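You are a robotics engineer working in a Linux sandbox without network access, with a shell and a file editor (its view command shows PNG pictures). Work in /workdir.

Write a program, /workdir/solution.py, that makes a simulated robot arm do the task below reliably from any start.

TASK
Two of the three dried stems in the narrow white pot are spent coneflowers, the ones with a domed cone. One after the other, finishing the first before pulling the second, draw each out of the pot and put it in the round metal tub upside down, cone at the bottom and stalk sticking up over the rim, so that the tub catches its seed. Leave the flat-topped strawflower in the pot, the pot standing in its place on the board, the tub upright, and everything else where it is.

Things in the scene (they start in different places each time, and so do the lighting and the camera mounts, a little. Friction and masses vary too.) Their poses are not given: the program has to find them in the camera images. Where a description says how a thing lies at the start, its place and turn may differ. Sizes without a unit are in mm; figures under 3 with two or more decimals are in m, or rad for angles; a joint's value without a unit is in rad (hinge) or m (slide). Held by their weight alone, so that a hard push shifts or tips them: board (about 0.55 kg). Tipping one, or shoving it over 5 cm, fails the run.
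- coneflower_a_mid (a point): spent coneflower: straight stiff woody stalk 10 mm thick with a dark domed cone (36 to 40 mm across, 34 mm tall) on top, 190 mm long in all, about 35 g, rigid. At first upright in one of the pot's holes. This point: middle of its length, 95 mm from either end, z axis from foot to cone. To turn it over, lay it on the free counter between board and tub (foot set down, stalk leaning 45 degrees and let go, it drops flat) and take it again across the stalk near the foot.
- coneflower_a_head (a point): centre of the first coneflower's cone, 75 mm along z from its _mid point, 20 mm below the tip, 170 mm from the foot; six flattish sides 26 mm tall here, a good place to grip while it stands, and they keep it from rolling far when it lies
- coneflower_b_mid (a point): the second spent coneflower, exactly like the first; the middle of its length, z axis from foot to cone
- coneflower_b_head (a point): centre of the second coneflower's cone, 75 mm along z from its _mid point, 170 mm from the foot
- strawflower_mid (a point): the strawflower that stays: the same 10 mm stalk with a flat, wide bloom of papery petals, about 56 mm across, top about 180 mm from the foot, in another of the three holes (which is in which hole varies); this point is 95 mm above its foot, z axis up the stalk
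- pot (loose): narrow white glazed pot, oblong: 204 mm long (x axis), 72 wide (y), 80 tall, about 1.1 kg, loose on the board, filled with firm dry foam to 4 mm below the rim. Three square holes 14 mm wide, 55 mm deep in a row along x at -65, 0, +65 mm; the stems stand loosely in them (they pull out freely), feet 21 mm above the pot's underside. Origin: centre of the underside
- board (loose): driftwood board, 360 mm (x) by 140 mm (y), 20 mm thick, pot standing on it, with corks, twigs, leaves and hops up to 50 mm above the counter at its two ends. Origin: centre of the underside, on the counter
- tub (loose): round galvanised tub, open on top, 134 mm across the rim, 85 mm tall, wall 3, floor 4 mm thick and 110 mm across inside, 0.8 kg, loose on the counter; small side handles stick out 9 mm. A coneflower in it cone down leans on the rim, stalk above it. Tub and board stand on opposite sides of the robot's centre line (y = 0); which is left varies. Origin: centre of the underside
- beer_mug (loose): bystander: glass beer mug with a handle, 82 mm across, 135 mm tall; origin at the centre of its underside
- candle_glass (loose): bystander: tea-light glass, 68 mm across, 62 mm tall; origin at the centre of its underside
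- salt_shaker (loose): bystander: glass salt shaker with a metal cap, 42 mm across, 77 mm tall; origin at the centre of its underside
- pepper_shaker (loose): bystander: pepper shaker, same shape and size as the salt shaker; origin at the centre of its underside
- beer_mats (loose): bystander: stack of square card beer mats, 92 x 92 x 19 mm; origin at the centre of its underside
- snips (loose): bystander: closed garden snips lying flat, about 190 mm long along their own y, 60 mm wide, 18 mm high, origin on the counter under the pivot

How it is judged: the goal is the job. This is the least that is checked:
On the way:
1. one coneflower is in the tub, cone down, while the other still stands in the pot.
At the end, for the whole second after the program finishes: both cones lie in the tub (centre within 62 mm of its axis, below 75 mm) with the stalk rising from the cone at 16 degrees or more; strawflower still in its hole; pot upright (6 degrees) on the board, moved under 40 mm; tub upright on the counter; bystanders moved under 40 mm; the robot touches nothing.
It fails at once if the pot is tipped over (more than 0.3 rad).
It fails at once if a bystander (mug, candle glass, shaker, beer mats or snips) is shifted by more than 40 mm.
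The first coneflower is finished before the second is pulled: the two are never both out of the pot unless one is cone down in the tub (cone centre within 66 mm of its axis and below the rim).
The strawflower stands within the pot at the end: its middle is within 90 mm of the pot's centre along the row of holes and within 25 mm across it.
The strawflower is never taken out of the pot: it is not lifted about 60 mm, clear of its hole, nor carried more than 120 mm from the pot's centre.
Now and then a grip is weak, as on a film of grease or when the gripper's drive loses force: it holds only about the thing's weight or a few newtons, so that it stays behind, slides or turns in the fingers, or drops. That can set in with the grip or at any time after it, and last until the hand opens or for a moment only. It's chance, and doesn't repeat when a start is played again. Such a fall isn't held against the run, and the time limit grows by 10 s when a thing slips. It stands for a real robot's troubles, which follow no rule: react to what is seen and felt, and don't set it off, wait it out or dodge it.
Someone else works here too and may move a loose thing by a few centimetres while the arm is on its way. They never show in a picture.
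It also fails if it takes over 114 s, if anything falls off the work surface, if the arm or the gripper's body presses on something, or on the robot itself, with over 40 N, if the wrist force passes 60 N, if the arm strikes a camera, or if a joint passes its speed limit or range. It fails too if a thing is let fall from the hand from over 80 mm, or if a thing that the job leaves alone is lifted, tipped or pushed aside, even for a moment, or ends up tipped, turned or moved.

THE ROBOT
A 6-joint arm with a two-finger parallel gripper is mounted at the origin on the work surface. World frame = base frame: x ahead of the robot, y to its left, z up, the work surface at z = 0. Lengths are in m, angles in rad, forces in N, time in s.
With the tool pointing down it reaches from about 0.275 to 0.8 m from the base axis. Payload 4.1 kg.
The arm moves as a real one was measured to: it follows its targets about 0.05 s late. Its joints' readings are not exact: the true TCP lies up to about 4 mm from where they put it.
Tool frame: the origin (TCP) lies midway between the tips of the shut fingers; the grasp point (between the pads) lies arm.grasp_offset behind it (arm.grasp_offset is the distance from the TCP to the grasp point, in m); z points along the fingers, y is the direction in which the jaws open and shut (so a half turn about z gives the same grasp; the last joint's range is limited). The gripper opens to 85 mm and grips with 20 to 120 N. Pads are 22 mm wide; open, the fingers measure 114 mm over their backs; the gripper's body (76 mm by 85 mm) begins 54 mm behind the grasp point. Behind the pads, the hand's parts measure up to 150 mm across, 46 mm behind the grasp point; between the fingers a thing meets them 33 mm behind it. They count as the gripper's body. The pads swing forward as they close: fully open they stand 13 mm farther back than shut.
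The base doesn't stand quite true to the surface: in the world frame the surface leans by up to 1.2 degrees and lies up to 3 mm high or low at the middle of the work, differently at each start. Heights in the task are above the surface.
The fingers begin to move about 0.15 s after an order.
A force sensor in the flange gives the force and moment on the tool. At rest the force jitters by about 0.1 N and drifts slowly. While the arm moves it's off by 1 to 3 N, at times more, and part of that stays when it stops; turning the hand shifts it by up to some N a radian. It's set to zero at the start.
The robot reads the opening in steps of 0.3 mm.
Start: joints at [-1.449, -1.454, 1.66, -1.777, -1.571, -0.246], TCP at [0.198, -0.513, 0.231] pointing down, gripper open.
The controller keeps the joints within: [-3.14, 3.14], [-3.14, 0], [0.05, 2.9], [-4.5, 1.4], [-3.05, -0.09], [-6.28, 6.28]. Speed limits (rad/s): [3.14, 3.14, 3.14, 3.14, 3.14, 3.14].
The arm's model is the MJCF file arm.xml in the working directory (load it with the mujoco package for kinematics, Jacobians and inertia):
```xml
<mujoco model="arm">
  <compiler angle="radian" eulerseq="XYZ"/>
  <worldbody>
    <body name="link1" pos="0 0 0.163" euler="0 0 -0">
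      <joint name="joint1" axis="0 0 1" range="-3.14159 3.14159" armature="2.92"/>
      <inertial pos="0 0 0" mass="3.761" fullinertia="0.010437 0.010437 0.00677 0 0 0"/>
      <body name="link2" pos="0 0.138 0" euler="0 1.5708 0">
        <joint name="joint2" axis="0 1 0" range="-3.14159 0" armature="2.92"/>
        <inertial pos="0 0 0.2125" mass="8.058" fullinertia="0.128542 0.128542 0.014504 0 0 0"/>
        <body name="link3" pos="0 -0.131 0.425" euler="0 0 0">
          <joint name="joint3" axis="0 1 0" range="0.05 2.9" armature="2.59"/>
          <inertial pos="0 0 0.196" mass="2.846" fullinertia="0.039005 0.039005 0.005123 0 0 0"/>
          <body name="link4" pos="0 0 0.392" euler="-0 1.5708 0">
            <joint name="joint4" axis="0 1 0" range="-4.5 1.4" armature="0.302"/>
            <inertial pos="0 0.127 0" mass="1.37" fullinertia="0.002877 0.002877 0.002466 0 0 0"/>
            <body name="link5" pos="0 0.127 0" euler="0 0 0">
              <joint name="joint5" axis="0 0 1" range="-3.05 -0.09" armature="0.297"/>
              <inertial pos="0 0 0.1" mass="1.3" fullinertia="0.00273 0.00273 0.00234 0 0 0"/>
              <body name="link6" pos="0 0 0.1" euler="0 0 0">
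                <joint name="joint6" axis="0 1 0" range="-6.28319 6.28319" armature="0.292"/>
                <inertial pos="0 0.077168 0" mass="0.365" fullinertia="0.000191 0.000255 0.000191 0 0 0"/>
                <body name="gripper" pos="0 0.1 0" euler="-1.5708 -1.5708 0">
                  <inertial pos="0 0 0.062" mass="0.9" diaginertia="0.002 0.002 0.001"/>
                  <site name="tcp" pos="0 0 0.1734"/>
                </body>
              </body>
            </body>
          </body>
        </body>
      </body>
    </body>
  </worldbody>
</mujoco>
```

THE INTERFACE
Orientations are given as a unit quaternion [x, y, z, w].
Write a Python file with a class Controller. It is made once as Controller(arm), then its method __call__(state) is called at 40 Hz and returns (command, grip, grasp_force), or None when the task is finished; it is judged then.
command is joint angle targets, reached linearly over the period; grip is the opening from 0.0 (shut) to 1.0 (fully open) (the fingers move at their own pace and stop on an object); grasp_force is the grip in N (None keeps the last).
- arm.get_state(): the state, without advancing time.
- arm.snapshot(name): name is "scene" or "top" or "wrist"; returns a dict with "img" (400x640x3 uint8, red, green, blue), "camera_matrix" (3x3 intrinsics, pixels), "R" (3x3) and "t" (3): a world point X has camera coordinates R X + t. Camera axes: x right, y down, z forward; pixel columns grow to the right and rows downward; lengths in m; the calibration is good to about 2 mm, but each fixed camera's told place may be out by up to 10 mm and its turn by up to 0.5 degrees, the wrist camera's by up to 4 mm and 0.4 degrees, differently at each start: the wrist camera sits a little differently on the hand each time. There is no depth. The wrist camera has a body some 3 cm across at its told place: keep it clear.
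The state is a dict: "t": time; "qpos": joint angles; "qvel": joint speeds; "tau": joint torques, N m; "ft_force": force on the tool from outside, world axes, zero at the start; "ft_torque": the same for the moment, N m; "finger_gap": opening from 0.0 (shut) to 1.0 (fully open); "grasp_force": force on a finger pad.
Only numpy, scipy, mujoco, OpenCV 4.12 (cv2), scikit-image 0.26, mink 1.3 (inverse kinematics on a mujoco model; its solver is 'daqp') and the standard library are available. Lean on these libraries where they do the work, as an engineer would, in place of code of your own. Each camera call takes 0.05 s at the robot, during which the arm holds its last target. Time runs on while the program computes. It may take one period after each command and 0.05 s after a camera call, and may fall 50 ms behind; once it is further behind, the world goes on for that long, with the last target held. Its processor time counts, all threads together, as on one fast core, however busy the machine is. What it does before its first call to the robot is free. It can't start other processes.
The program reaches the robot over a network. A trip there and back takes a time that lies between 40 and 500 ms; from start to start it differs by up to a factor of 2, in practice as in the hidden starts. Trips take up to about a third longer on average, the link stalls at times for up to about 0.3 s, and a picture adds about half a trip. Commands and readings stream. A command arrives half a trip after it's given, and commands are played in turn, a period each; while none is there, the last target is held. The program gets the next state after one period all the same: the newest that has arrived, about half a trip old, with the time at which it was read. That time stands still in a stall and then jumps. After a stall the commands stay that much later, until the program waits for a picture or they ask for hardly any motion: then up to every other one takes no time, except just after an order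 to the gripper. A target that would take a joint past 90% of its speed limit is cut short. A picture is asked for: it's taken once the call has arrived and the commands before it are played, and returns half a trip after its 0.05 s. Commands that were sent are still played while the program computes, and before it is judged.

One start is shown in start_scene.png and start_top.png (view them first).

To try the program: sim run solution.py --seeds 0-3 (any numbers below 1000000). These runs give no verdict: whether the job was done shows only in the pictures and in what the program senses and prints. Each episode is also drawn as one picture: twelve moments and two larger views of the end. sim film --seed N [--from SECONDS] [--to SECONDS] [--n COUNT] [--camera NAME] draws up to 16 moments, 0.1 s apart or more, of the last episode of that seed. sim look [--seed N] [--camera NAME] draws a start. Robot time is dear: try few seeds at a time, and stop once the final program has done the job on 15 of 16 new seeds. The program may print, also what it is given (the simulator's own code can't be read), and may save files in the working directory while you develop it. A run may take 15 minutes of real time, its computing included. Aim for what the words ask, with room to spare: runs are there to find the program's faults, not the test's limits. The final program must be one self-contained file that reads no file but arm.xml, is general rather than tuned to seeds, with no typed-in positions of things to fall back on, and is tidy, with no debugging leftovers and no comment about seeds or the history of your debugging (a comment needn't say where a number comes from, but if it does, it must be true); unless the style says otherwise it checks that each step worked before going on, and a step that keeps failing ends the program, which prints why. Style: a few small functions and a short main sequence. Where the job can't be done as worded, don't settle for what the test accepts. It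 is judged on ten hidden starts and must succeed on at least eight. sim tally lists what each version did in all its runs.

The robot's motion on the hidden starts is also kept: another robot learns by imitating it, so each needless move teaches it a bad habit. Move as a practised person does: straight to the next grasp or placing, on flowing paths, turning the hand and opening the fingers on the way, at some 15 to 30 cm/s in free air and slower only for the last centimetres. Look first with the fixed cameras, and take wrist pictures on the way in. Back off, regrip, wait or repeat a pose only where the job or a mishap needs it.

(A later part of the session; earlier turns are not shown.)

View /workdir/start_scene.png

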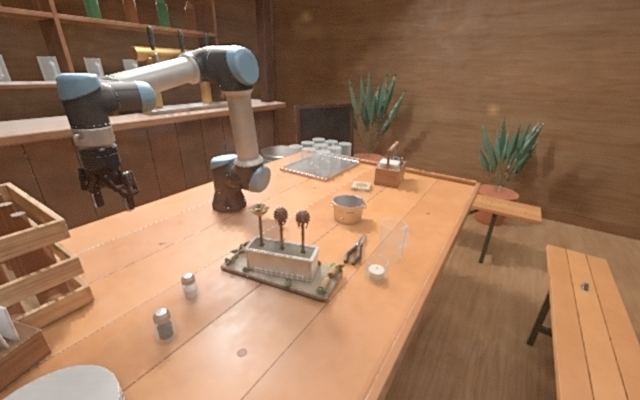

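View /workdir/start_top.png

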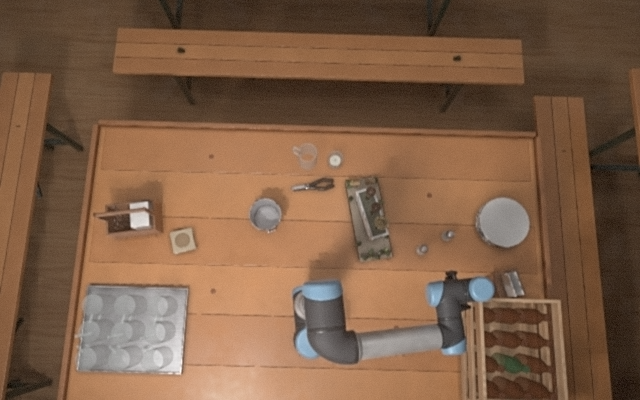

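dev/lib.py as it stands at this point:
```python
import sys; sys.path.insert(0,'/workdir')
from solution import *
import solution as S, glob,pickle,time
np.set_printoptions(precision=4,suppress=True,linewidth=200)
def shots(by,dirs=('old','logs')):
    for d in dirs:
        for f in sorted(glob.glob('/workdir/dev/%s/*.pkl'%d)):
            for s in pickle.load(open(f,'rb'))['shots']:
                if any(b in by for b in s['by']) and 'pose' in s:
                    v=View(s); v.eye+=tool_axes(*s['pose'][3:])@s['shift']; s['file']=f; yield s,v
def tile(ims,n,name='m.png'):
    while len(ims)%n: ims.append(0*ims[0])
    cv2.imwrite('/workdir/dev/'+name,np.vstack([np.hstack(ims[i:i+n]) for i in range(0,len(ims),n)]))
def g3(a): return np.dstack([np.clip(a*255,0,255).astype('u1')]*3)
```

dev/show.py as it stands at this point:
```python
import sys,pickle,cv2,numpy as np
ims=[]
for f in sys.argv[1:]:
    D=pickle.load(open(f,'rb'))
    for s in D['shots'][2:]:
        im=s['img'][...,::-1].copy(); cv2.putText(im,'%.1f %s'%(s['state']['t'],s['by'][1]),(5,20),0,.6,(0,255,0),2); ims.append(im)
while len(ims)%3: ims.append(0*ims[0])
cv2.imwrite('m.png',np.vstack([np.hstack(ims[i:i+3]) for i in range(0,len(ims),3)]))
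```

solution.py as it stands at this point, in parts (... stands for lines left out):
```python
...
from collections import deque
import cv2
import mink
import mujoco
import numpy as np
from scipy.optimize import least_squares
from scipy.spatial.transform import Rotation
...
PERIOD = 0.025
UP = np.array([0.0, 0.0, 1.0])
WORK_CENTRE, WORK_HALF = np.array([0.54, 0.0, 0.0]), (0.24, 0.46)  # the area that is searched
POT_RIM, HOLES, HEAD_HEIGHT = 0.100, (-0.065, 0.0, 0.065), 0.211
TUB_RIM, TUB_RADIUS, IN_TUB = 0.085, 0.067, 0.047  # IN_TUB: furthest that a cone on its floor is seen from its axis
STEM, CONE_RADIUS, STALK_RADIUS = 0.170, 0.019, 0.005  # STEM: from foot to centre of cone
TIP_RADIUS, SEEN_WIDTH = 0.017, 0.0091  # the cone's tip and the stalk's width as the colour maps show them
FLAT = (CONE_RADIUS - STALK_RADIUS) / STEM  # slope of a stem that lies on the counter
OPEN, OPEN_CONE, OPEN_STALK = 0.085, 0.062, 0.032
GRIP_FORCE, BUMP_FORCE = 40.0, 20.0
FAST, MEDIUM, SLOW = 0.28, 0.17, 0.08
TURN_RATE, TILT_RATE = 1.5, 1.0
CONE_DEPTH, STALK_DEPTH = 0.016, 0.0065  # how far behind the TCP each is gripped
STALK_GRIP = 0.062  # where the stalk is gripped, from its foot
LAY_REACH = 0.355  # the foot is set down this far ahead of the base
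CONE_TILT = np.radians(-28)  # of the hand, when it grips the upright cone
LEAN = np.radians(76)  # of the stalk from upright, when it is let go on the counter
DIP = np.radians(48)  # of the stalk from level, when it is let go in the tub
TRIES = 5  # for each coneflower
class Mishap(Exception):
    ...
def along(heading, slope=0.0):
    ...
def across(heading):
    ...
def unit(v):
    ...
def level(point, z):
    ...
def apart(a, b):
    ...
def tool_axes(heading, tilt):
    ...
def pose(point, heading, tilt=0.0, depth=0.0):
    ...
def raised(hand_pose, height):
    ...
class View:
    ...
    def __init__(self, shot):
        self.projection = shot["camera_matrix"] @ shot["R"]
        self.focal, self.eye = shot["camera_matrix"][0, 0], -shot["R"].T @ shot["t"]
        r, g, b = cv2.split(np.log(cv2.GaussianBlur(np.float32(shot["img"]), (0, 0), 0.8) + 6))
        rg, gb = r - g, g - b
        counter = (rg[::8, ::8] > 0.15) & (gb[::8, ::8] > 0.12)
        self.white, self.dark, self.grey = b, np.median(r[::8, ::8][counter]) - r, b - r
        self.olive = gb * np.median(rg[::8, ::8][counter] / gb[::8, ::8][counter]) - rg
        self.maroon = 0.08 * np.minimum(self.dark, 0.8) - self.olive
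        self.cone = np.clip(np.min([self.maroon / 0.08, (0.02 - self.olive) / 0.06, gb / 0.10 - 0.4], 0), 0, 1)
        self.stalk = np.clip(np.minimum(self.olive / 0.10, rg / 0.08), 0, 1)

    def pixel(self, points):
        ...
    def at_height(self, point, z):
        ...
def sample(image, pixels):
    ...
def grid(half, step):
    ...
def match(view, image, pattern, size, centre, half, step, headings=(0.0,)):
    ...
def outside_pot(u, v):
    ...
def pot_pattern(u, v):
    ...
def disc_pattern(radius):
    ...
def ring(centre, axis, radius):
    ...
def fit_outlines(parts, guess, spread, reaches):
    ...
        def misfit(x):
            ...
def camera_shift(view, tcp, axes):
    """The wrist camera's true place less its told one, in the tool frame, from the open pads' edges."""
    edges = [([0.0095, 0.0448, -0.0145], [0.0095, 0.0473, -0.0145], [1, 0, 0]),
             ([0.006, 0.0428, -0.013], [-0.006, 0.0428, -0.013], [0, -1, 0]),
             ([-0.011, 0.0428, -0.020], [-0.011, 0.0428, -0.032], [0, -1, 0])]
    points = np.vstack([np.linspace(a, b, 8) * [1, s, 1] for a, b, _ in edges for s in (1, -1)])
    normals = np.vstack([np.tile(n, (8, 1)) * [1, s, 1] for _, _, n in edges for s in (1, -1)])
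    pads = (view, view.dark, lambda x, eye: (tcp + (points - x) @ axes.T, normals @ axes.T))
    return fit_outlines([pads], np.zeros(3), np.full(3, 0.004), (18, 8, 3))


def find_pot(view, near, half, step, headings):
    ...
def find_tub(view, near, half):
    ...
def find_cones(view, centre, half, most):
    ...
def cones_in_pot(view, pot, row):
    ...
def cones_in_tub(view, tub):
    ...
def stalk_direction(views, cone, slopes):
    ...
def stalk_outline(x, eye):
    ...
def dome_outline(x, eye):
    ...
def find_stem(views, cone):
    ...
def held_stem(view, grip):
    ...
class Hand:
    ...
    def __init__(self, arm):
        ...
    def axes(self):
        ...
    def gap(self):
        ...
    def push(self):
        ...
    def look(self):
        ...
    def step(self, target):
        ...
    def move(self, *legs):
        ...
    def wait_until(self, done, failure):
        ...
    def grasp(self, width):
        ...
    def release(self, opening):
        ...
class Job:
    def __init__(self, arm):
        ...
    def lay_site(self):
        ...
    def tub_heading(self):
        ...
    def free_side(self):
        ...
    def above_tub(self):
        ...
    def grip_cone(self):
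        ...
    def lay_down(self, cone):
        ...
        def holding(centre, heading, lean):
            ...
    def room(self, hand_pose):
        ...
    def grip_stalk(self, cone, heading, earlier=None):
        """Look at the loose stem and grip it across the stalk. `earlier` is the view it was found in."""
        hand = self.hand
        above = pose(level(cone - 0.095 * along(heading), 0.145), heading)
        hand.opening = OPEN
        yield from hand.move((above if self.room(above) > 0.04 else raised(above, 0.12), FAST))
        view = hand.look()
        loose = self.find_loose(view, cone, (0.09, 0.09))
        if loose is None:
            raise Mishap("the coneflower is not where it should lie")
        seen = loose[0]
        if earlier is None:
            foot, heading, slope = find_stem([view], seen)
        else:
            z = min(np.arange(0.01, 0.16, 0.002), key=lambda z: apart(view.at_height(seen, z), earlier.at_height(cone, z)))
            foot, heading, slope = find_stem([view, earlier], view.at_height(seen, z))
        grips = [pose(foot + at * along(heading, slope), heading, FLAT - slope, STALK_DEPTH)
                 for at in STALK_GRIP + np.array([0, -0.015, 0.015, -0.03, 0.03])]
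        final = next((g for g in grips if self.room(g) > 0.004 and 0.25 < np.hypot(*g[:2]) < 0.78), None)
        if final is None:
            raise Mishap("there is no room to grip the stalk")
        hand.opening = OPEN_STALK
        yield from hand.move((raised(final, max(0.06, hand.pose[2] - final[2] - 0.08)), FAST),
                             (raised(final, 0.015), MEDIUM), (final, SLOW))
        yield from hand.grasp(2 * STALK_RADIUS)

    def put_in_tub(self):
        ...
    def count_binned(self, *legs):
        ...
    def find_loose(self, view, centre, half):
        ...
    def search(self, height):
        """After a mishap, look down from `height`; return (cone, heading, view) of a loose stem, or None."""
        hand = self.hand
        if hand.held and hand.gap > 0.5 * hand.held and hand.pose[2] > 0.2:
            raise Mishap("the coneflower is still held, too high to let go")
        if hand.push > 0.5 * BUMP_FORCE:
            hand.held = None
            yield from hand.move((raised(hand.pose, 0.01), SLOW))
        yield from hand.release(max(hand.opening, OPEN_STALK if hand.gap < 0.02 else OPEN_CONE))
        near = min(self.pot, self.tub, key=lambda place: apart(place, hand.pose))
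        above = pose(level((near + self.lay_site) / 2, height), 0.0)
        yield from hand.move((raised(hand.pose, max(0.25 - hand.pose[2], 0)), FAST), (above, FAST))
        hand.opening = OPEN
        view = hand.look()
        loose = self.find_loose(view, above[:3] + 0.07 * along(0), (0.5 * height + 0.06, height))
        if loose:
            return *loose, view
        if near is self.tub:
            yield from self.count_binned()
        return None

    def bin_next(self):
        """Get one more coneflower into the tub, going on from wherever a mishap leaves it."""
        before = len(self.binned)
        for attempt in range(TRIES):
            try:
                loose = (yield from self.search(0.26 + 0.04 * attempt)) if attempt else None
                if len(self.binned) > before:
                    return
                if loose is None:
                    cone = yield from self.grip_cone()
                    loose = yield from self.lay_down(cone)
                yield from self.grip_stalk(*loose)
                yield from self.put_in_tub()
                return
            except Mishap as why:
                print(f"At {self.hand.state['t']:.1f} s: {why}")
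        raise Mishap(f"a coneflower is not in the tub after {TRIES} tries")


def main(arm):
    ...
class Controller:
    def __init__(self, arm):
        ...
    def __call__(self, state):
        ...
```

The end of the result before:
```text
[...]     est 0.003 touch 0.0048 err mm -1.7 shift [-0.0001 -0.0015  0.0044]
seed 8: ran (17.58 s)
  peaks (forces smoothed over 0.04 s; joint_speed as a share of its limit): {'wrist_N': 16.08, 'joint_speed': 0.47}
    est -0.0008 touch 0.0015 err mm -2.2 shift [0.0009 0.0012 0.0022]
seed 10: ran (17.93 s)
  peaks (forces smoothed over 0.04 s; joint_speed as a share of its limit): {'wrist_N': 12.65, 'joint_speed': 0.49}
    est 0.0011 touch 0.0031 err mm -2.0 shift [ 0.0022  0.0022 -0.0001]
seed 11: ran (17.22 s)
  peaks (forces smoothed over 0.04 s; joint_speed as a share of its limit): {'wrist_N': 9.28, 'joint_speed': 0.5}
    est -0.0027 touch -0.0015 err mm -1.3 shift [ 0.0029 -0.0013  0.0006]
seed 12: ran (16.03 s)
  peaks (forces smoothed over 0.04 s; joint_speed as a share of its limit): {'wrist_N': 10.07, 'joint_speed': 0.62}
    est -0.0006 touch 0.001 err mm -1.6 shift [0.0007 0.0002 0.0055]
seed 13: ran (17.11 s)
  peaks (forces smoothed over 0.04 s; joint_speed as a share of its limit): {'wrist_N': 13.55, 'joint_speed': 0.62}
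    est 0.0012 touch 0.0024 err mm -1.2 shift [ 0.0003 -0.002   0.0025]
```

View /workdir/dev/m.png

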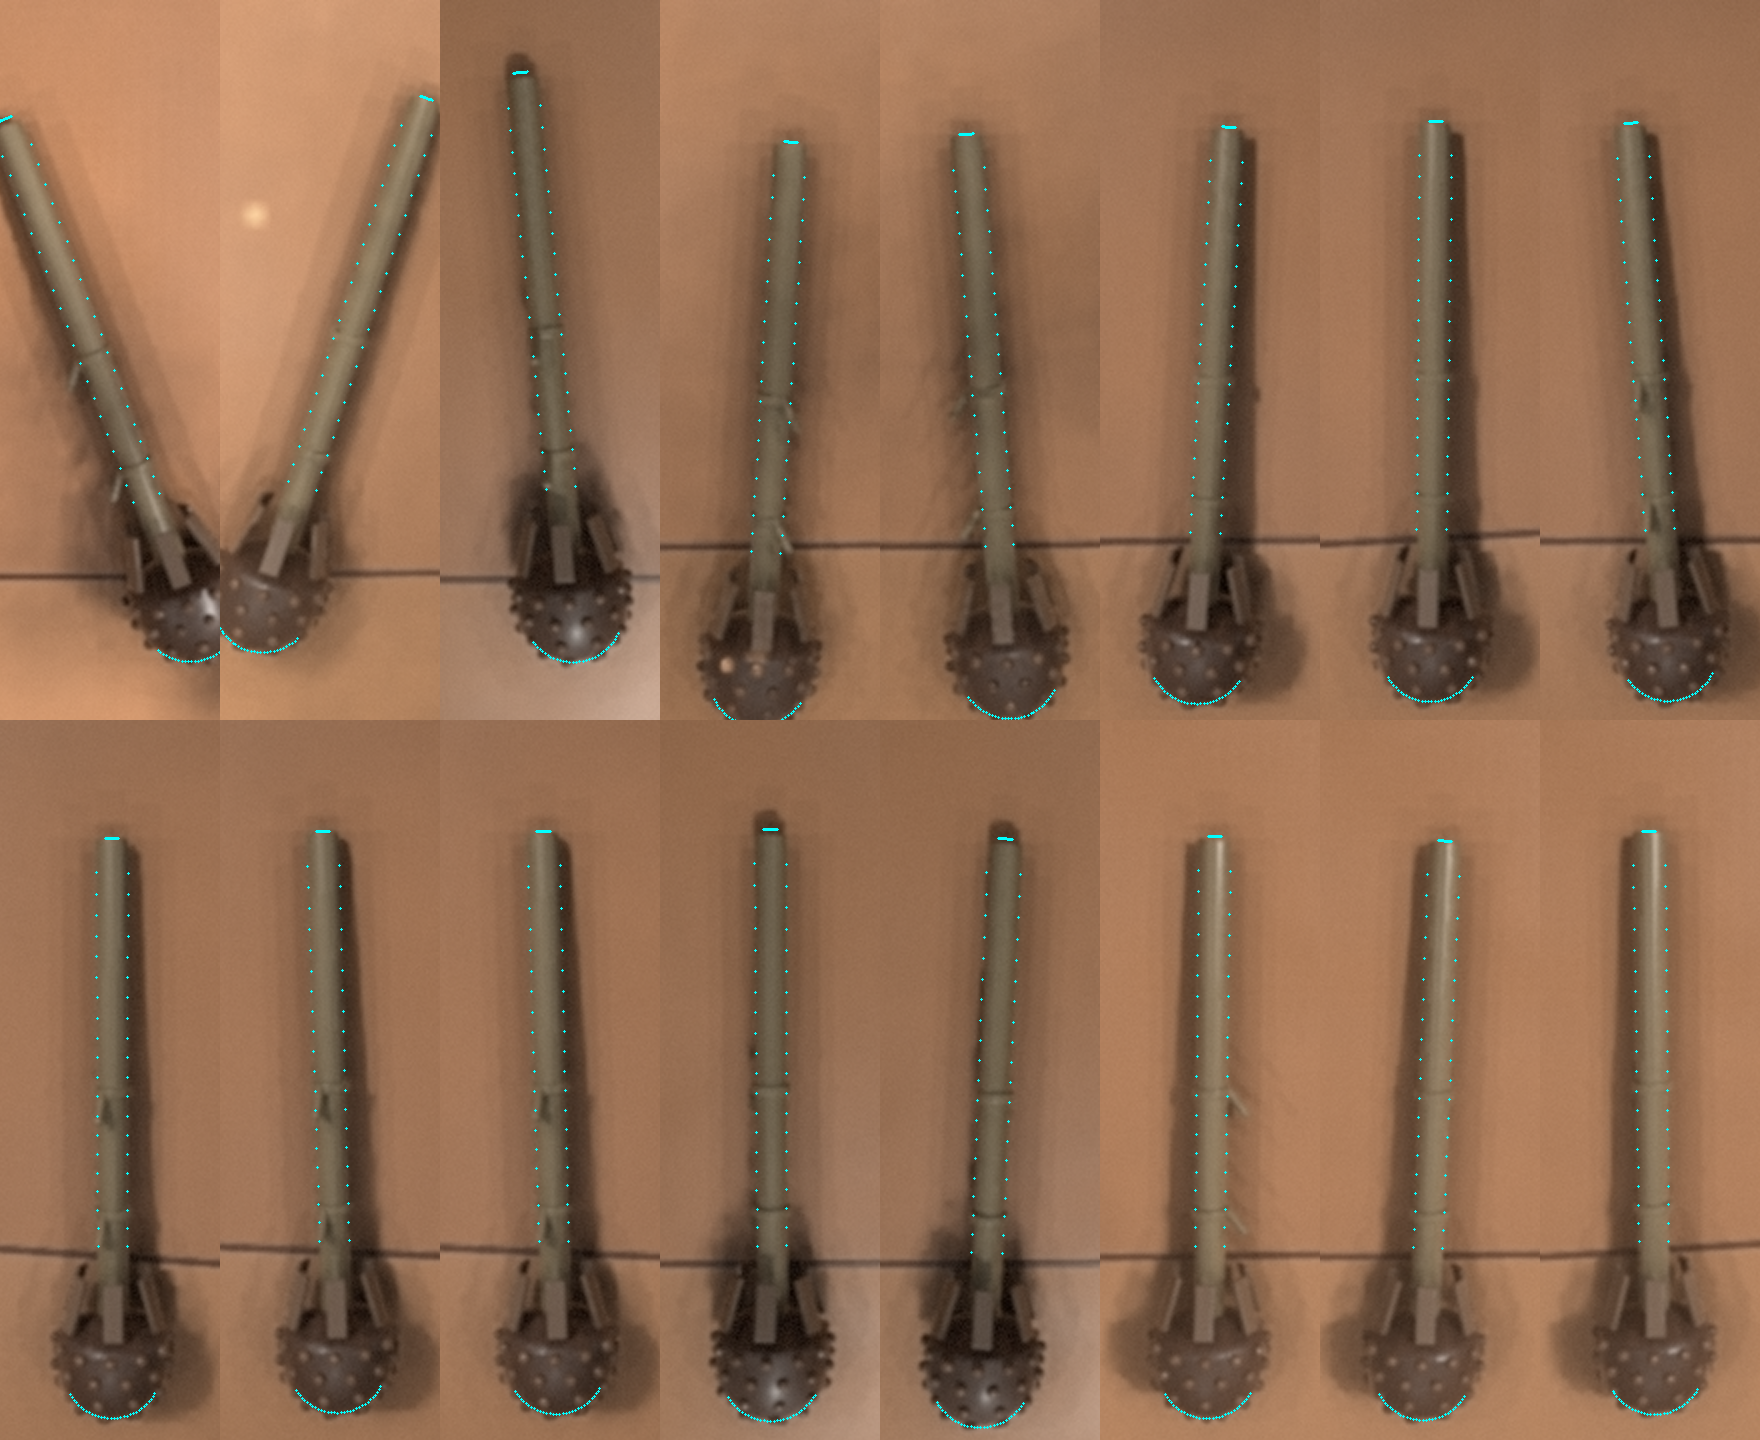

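```bash
cd /workdir/dev; cat > t9.py <<'E'
from lib import *
D=[pickle.load(open(f,'rb'))['shots'] for f in sorted(glob.glob('old/*.pkl')+glob.glob('logs/*.pkl'))]
for mode in('log','lin'):
    E=[];SH=[]
    for sh in D:
        w=sh[0]; v=View(w); p=w['pose']
        if mode=='lin': v.dark=-np.exp(-v.dark)
        x=camera_shift(v,p[:3],tool_axes(*p[3:])); SH.append(x)
        for s in sh:
            if 'touch' in s:
                v=View(s); v.eye+=tool_axes(*s['pose'][3:])@x
                c=find_cones(v,level(s['pose'][:3]+.095*along(s['pose'][3]),.019),(.09,.09),6); c.sort(key=lambda c:-stalk_direction([v],c,[FLAT])[0])
                E.append((find_stem([v],c[0])[0][2]-.005-s['touch'])*1e3)
    print(mode,np.round(E,1),np.mean(E),np.std(E),'mean shift',np.mean(SH,0), (np.linalg.norm(SH,axis=1)*1e3).round(1))
E
python t9.py
```

```text
log [-2.2 -1.7 -1.3 -2.  -1.6 -1.2  1.1 -1.1  1.5 -0.2] -0.8634797655270579 1.2056944729322108 mean shift [ 0.0008 -0.0001  0.0022] [2.7 4.7 3.2 3.1 5.5 3.2 3.6 3.4 3.6 3.1 3.1 2.3 4.  4.7 2.7 4.  2.4]
lin [-0.9 -0.5  0.5 -0.4  1.6 -0.2  2.7  0.6  2.7  0.7] 0.6852360685837532 1.2238720508385759 mean shift [ 0.0009 -0.0001  0.0007] [2.  3.5 3.8 3.9 2.7 2.6 3.2 3.3 2.1 3.2 3.3 3.1 1.5 3.5 2.  1.5 2. ]
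```

```bash
cd /workdir; python - <<'E'
s=open('solution.py').read()
def rep(a,b):
    global s
    assert s.count(a)==1,a
    s=s.replace(a,b)
rep("self.white, self.dark, self.grey = b, np.median(r[::8, ::8][counter]) - r, b - r","self.white, self.black, self.grey = b, -np.exp(r), b - r")
rep("0.08 * np.minimum(self.dark, 0.8) - self.olive","0.08 * np.minimum(np.median(r[::8, ::8][counter]) - r, 0.8) - self.olive")
rep("(view, view.dark, lambda","(view, view.black, lambda")
open('solution.py','w').write(s)
E
sim film --seed 7 --from 22.5 --to 33 --n 16 --camera scene; cd dev; python show.py old/*41604.pkl;  python -c "
import pickle,glob,numpy as np
np.set_printoptions(precision=3,suppress=True,linewidth=200)
for f,a,b in (('41604',23,26),('42821',29,31)):
  L=pickle.load(open(glob.glob('old/*%s.pkl'%f)[0],'rb'))['log']; print(L[(L[:,0]>a)&(L[:,0]<b)][::4,:12])"
```

View /workdir/dev/m.png

```text
picture: /workdir/pics/part_0_7.png
[[23.017  0.608 -0.227  0.271 -0.209 -0.399  0.729  0.062  0.    -1.642 -2.863 -0.18 ]
 [23.058  0.608 -0.227  0.262 -0.209 -0.464  0.729  0.062  0.    -2.239 -2.469  0.162]
 [23.2    0.608 -0.228  0.248 -0.209 -0.487  0.729  0.062  0.    -1.074 -1.966  1.229]
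 [23.275  0.608 -0.228  0.232 -0.209 -0.489  0.729  0.062  0.    -1.341 -2.863  0.797]
 [23.367  0.608 -0.228  0.218 -0.209 -0.489  0.729  0.062  0.    -2.936 -2.03   0.924]
 [23.517  0.608 -0.228  0.208 -0.209 -0.489  0.729  0.062  0.    -2.456 -2.476  0.078]
 [23.55   0.608 -0.228  0.201 -0.209 -0.489  0.729  0.062  0.    -3.26  -2.11   0.592]
 [23.675  0.608 -0.228  0.198 -0.209 -0.489  0.729  0.062  0.    -2.001 -2.83   0.393]
 [23.8    0.608 -0.228  0.197 -0.209 -0.489  0.729  0.062  0.    -2.36  -2.431 -0.912]
 [23.883  0.608 -0.228  0.197 -0.209 -0.489  0.     0.062  0.    -2.64  -2.307 -0.251]
 [23.992  0.608 -0.228  0.197 -0.209 -0.489  0.     0.062  0.    -2.422 -2.434 -0.553]
 [24.117  0.608 -0.228  0.197 -0.209 -0.489  0.     0.062  0.    -2.078 -2.59   0.106]
 [24.208  0.608 -0.228  0.197 -0.209 -0.489  0.     0.062  0.    -2.322 -2.266  0.145]
 [24.308  0.608 -0.228  0.197 -0.209 -0.489  0.     0.062  0.    -2.279 -2.495  0.11 ]
 [24.392  0.608 -0.228  0.197 -0.209 -0.489  0.     0.05   0.    -2.358 -2.349  0.093]
 [24.517  0.608 -0.228  0.197 -0.209 -0.489  0.     0.037 39.532 -2.476 -2.568  1.42 ]
 [24.617  0.608 -0.228  0.2   -0.209 -0.489  0.     0.037 39.547 -2.385 -2.374  1.45 ]
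 [24.658  0.608 -0.228  0.209 -0.209 -0.489  0.     0.036  4.556 -2.435 -2.917  0.545]
 [24.783  0.608 -0.228  0.228 -0.209 -0.489  0.     0.036  3.763 -2.55  -2.398  0.588]
 [24.9    0.608 -0.227  0.253 -0.209 -0.488  0.     0.036  0.828 -2.123 -2.793 -0.921]
 [25.     0.609 -0.223  0.276 -0.209 -0.482  0.     0.036  0.771 -2.175 -2.537 -1.939]
 [25.108  0.612 -0.209  0.289 -0.209 -0.457  0.     0.036  0.327 -2.363 -2.858 -1.843]
 [25.208  0.614 -0.186  0.29  -0.208 -0.417  0.     0.028  0.    -2.11  -2.412 -0.87 ]
 [25.308  0.609 -0.163  0.286 -0.201 -0.377  0.     0.012  0.    -2.697 -3.379  1.268]
 [25.367  0.598 -0.148  0.28  -0.19  -0.348  0.     0.003  0.    -2.673 -3.97   1.918]
 [25.517  0.592 -0.142  0.277 -0.185 -0.335  0.     0.     0.    -0.994 -2.44   1.244]
 [25.6    0.591 -0.141  0.277 -0.184 -0.334  0.     0.     0.    -0.423 -2.503  0.491]
 [25.708  0.591 -0.141  0.277 -0.184 -0.334  0.376  0.     0.    -1.639 -1.754  0.302]
 [25.808  0.591 -0.141  0.277 -0.184 -0.334  0.376  0.     0.    -2.67  -1.546 -0.458]
 [25.908  0.591 -0.141  0.277 -0.184 -0.334  0.376  0.     0.    -2.071 -2.478 -0.22 ]]
[[29.017  0.417  0.036  0.005 -0.05  -0.     0.376  0.032  0.    -4.183 -1.475  0.117]
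 [29.125  0.417  0.036  0.004 -0.05  -0.     0.376  0.032  0.    -3.19  -1.385 -0.468]
 [29.2    0.417  0.036  0.004 -0.05  -0.     0.     0.032  0.    -3.456 -0.962 -0.855]
 [29.325  0.417  0.036  0.004 -0.05  -0.     0.     0.032  0.    -3.451 -1.279 -0.588]
 [29.4    0.417  0.036  0.004 -0.05  -0.     0.     0.032  0.    -3.173 -1.303 -0.337]
 [29.517  0.417  0.036  0.004 -0.05  -0.     0.     0.032  0.    -3.47  -1.157  0.011]
 [29.617  0.417  0.036  0.004 -0.05  -0.     0.     0.022  0.    -3.239 -1.507  0.056]
 [29.7    0.417  0.036  0.004 -0.05  -0.     0.     0.01   0.054 -3.268 -1.288 -0.23 ]
 [29.825  0.417  0.036  0.005 -0.05  -0.     0.     0.008 38.983 -3.596 -1.37   0.667]
 [29.925  0.417  0.036  0.01  -0.05  -0.     0.     0.008 38.986 -3.671 -1.364  0.603]
 [30.025  0.417  0.036  0.025 -0.05  -0.     0.     0.01   4.532 -3.382 -1.161 -0.094]
 [30.133  0.417  0.037  0.048 -0.051 -0.     0.     0.01   0.757 -3.641 -1.357 -1.389]
 [30.217  0.418  0.044  0.072 -0.058 -0.     0.     0.01   0.63  -2.811 -1.423 -1.568]
 [30.333  0.42   0.058  0.096 -0.07  -0.     0.     0.008  0.    -2.175 -1.735 -1.991]
 [30.425  0.422  0.073  0.118 -0.085 -0.     0.     0.     0.    -3.022 -3.064 -0.251]
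 [30.533  0.424  0.086  0.136 -0.096 -0.     0.     0.     0.    -3.682 -2.694 -0.227]
 [30.625  0.424  0.091  0.143 -0.101 -0.     0.     0.     0.    -2.474 -1.15  -0.72 ]
 [30.708  0.424  0.092  0.144 -0.101 -0.     0.     0.     0.    -2.449 -0.963  0.119]
 [30.825  0.424  0.092  0.144 -0.101 -0.     0.376  0.     0.    -2.453 -0.516  0.722]
 [30.908  0.424  0.092  0.144 -0.101 -0.     0.376  0.     0.    -3.269 -0.648  0.627]]
```

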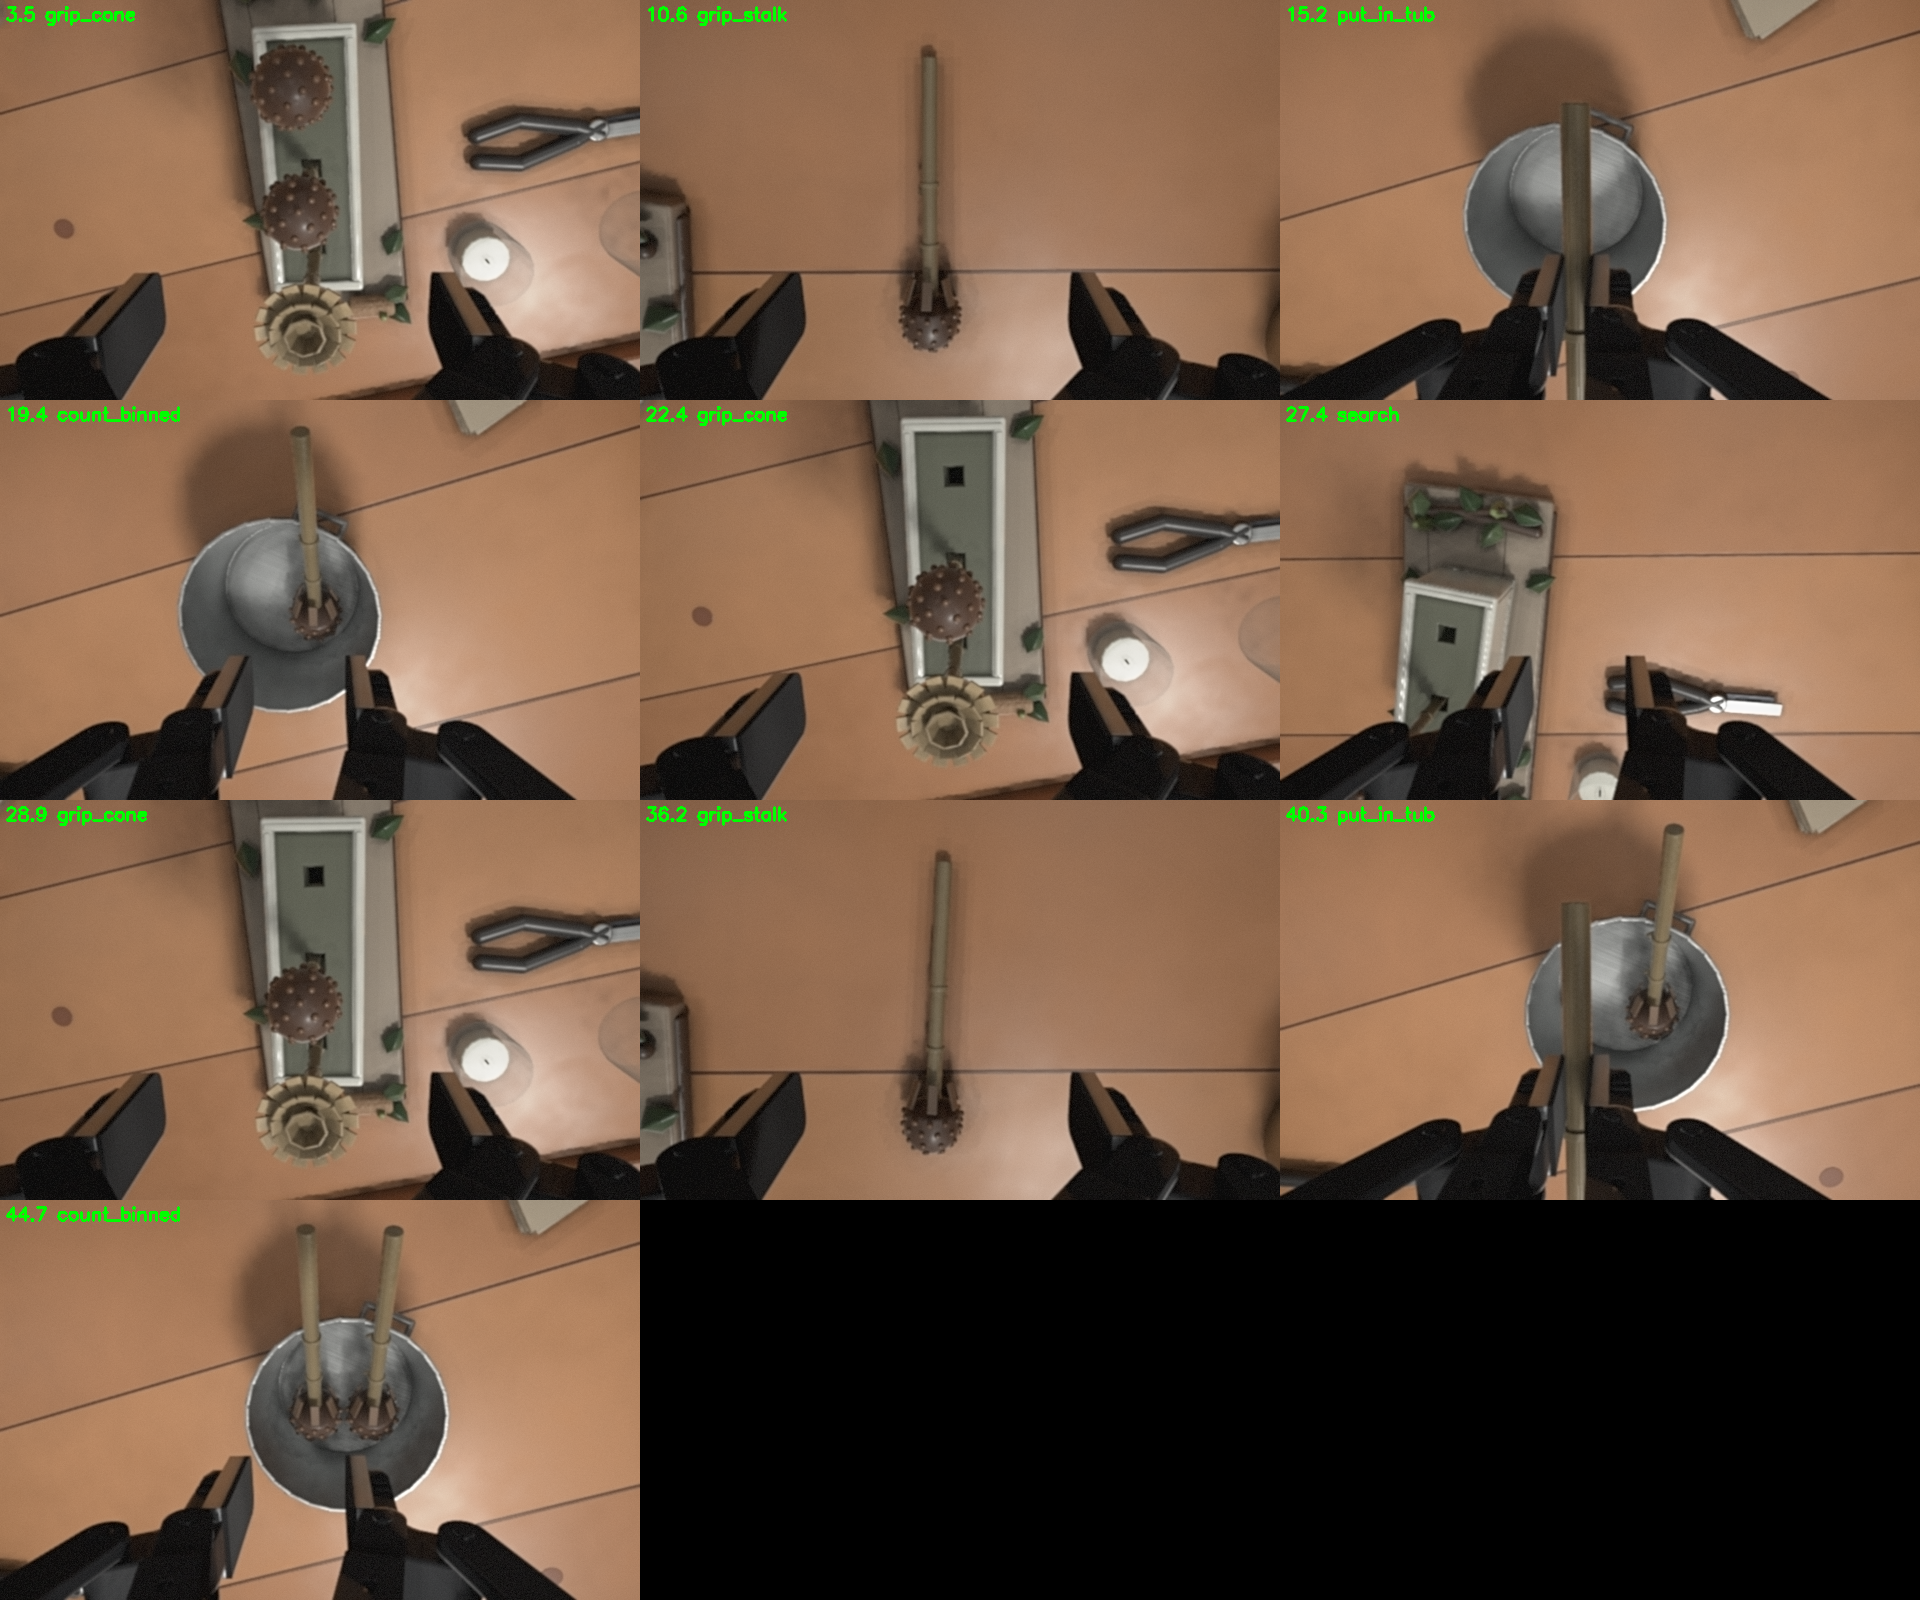

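```bash
cd /workdir; python - <<'E'
s=open('solution.py').read()
def rep(a,b):
    global s
    assert s.count(a)==1,a
    s=s.replace(a,b)
rep('''        above = pose(level((near + self.lay_site) / 2, height), 0.0)
        yield from hand.move((raised(hand.pose, max(0.25 - hand.pose[2], 0)), FAST), (above, FAST))
        hand.opening = OPEN
''','''        above = pose(level((near + self.lay_site + 0.05 * along(0)) / 2, height), 0.0)
        if self.room(hand.pose) > 0.03:
            hand.opening = OPEN
        yield from hand.move((raised(hand.pose, max(0.25 - hand.pose[2], 0)), FAST), (above, FAST))
''')
rep("(0.5 * height + 0.06, height))","(0.6 * height, 0.9 * height))")
rep("0.26 + 0.04 * attempt","0.30 + 0.04 * attempt")
rep('''        yield from hand.move((above if self.room(above) > 0.04 else raised(above, 0.12), FAST))
''','''        if earlier and min(map(self.room, np.linspace(hand.pose, above, 8))) < 0.03:
            above = raised(above, 0.12)
        yield from hand.move((above, FAST))
''')
open('solution.py','w').write(s)
E
cat > dev/drop.py <<'E'

import os as _os, time as _t
_PLAN=PLAN
_k=0
while True:
    try: _os.mkdir('/workdir/dev/lock/%d'%_k); break
    except FileExistsError: _k+=1
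_which,_when,_extra=_PLAN[_k%len(_PLAN)]
print('drop',_which,_when,_extra)
_st=Hand.step; _n=[0]
def _step(s,target):
    g=_st(s,target); q,grip,f=next(g)
    if s.held and abs(s.held-_which)<.003 or 0<_n[0]*PERIOD-_when<.3:
        _n[0]+=1
        if 0<_n[0]*PERIOD-_when<.3: grip=(_which+_extra)/OPEN
    try: g.send((yield q,grip,f))
    except StopIteration: pass
Hand.step=_step
def main(arm):
    try: yield from Job(arm).bin_next(); print('BINNED')
    except Mishap as why: print('Stopped',why)
E
cat > dev/mkdrop.sh <<'E'
cd /workdir; rm -rf dev/lock; mkdir dev/lock; mv dev/logs/* dev/old 2>/dev/null; (cat solution.py; echo "PLAN=$1"; cat dev/drop.py dev/hook.py) > dev/run.py
E
sh dev/mkdrop.sh "[(.038,.45,.012),(.038,.75,.012),(.038,1.3,.012),(.01,.3,.008)]"; sim run dev/run.py --seeds 10-13
```

```text
seed 10: ran (2.08 s)
  peaks (forces smoothed over 0.04 s; joint_speed as a share of its limit): {'wrist_N': 0.02, 'joint_speed': 0.0}
  printed:
    drop 0.038 0.45 0.012
    Traceback (most recent call last):
      File "/workdir/dev/run.py", line 633, in __call__
        try: r=s.c(st)
               ~~~^^^^
      File "/workdir/dev/run.py", line 590, in __call__
        return self.steps.send(message)
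               ~~~~~~~~~~~~~~~^^^^^^^^^
      File "/workdir/dev/run.py", line 613, in main
        try: yield from Job(arm).bin_next(); print('BINNED')
             ^^^^^^^^^^^^^^^^^^^^^^^^^^^^^^
      File "/workdir/dev/run.py", line 563, in bin_next
        cone = yield from self.grip_cone()
               ^^^^^^^^^^^^^^^^^^^^^^^^^^^
      File "/workdir/dev/run.py", line 423, in grip_cone
        yield from hand.move((rise, FAST), (above, FAST))
      File "/workdir/dev/run.py", line 354, in move
        yield from self.step(np.average(recent, 0, weights))
      File "/workdir/dev/run.py", line 606, in _step
        if s.held and abs(s.held-_which)<.003 or 0<_n[0]*PERIOD-_when<.3:
                                                   ~~~~~^~~~~~~
    TypeError: can't multiply sequence by non-int of type 'float'
    
    /workdir/dev/logs/1799216930221.pkl
seed 11: ran (1.99 s)
  peaks (forces smoothed over 0.04 s; joint_speed as a share of its limit): {'wrist_N': 0.03, 'joint_speed': 0.0}
  printed:
    drop 0.038 0.75 0.012
    Traceback (most recent call last):
      File "/workdir/dev/run.py", line 633, in __call__
        try: r=s.c(st)
               ~~~^^^^
      File "/workdir/dev/run.py", line 590, in __call__
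        return self.steps.send(message)
               ~~~~~~~~~~~~~~~^^^^^^^^^
      File "/workdir/dev/run.py", line 613, in main
        try: yield from Job(arm).bin_next(); print('BINNED')
             ^^^^^^^^^^^^^^^^^^^^^^^^^^^^^^
      File "/workdir/dev/run.py", line 563, in bin_next
        cone = yield from self.grip_cone()
               ^^^^^^^^^^^^^^^^^^^^^^^^^^^
      File "/workdir/dev/run.py", line 423, in grip_cone
        yield from hand.move((rise, FAST), (above, FAST))
      File "/workdir/dev/run.py", line 354, in move
        yield from self.step(np.average(recent, 0, weights))
      File "/workdir/dev/run.py", line 606, in _step
        if s.held and abs(s.held-_which)<.003 or 0<_n[0]*PERIOD-_when<.3:
                                                   ~~~~~^~~~~~~
    TypeError: can't multiply sequence by non-int of type 'float'
    
    /workdir/dev/logs/1799216929937.pkl
seed 12: ran (1.99 s)
  peaks (forces smoothed over 0.04 s; joint_speed as a share of its limit): {'wrist_N': 0.02, 'joint_speed': 0.0}
  printed:
    drop 0.01 0.3 0.008
    Traceback (most recent call last):
      File "/workdir/dev/run.py", line 633, in __call__
        try: r=s.c(st)
               ~~~^^^^
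      File "/workdir/dev/run.py", line 590, in __call__
        return self.steps.send(message)
               ~~~~~~~~~~~~~~~^^^^^^^^^
      File "/workdir/dev/run.py", line 613, in main
        try: yield from Job(arm).bin_next(); print('BINNED')
             ^^^^^^^^^^^^^^^^^^^^^^^^^^^^^^
      File "/workdir/dev/run.py", line 563, in bin_next
        cone = yield from self.grip_cone()
               ^^^^^^^^^^^^^^^^^^^^^^^^^^^
      File "/workdir/dev/run.py", line 423, in grip_cone
        yield from hand.move((rise, FAST), (above, FAST))
      File "/workdir/dev/run.py", line 354, in move
        yield from self.step(np.average(recent, 0, weights))
      File "/workdir/dev/run.py", line 606, in _step
        if s.held and abs(s.held-_which)<.003 or 0<_n[0]*PERIOD-_when<.3:
                                                   ~~~~~^~~~~~~
    TypeError: can't multiply sequence by non-int of type 'float'
    
    /workdir/dev/logs/1799216930445.pkl
seed 13: ran (2.21 s)
  peaks (forces smoothed over 0.04 s; joint_speed as a share of its limit): {'wrist_N': 0.04, 'joint_speed': 0.0}
  printed:
    drop 0.038 1.3 0.012
    Traceback (most recent call last):
      File "/workdir/dev/run.py", line 633, in __call__
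        try: r=s.c(st)
               ~~~^^^^
      File "/workdir/dev/run.py", line 590, in __call__
        return self.steps.send(message)
               ~~~~~~~~~~~~~~~^^^^^^^^^
      File "/workdir/dev/run.py", line 613, in main
        try: yield from Job(arm).bin_next(); print('BINNED')
             ^^^^^^^^^^^^^^^^^^^^^^^^^^^^^^
      File "/workdir/dev/run.py", line 563, in bin_next
        cone = yield from self.grip_cone()
               ^^^^^^^^^^^^^^^^^^^^^^^^^^^
      File "/workdir/dev/run.py", line 423, in grip_cone
        yield from hand.move((rise, FAST), (above, FAST))
      File "/workdir/dev/run.py", line 354, in move
        yield from self.step(np.average(recent, 0, weights))
      File "/workdir/dev/run.py", line 606, in _step
        if s.held and abs(s.held-_which)<.003 or 0<_n[0]*PERIOD-_when<.3:
                                                   ~~~~~^~~~~~~
    TypeError: can't multiply sequence by non-int of type 'float'
    
    /workdir/dev/logs/1799216930784.pkl
4 run
```

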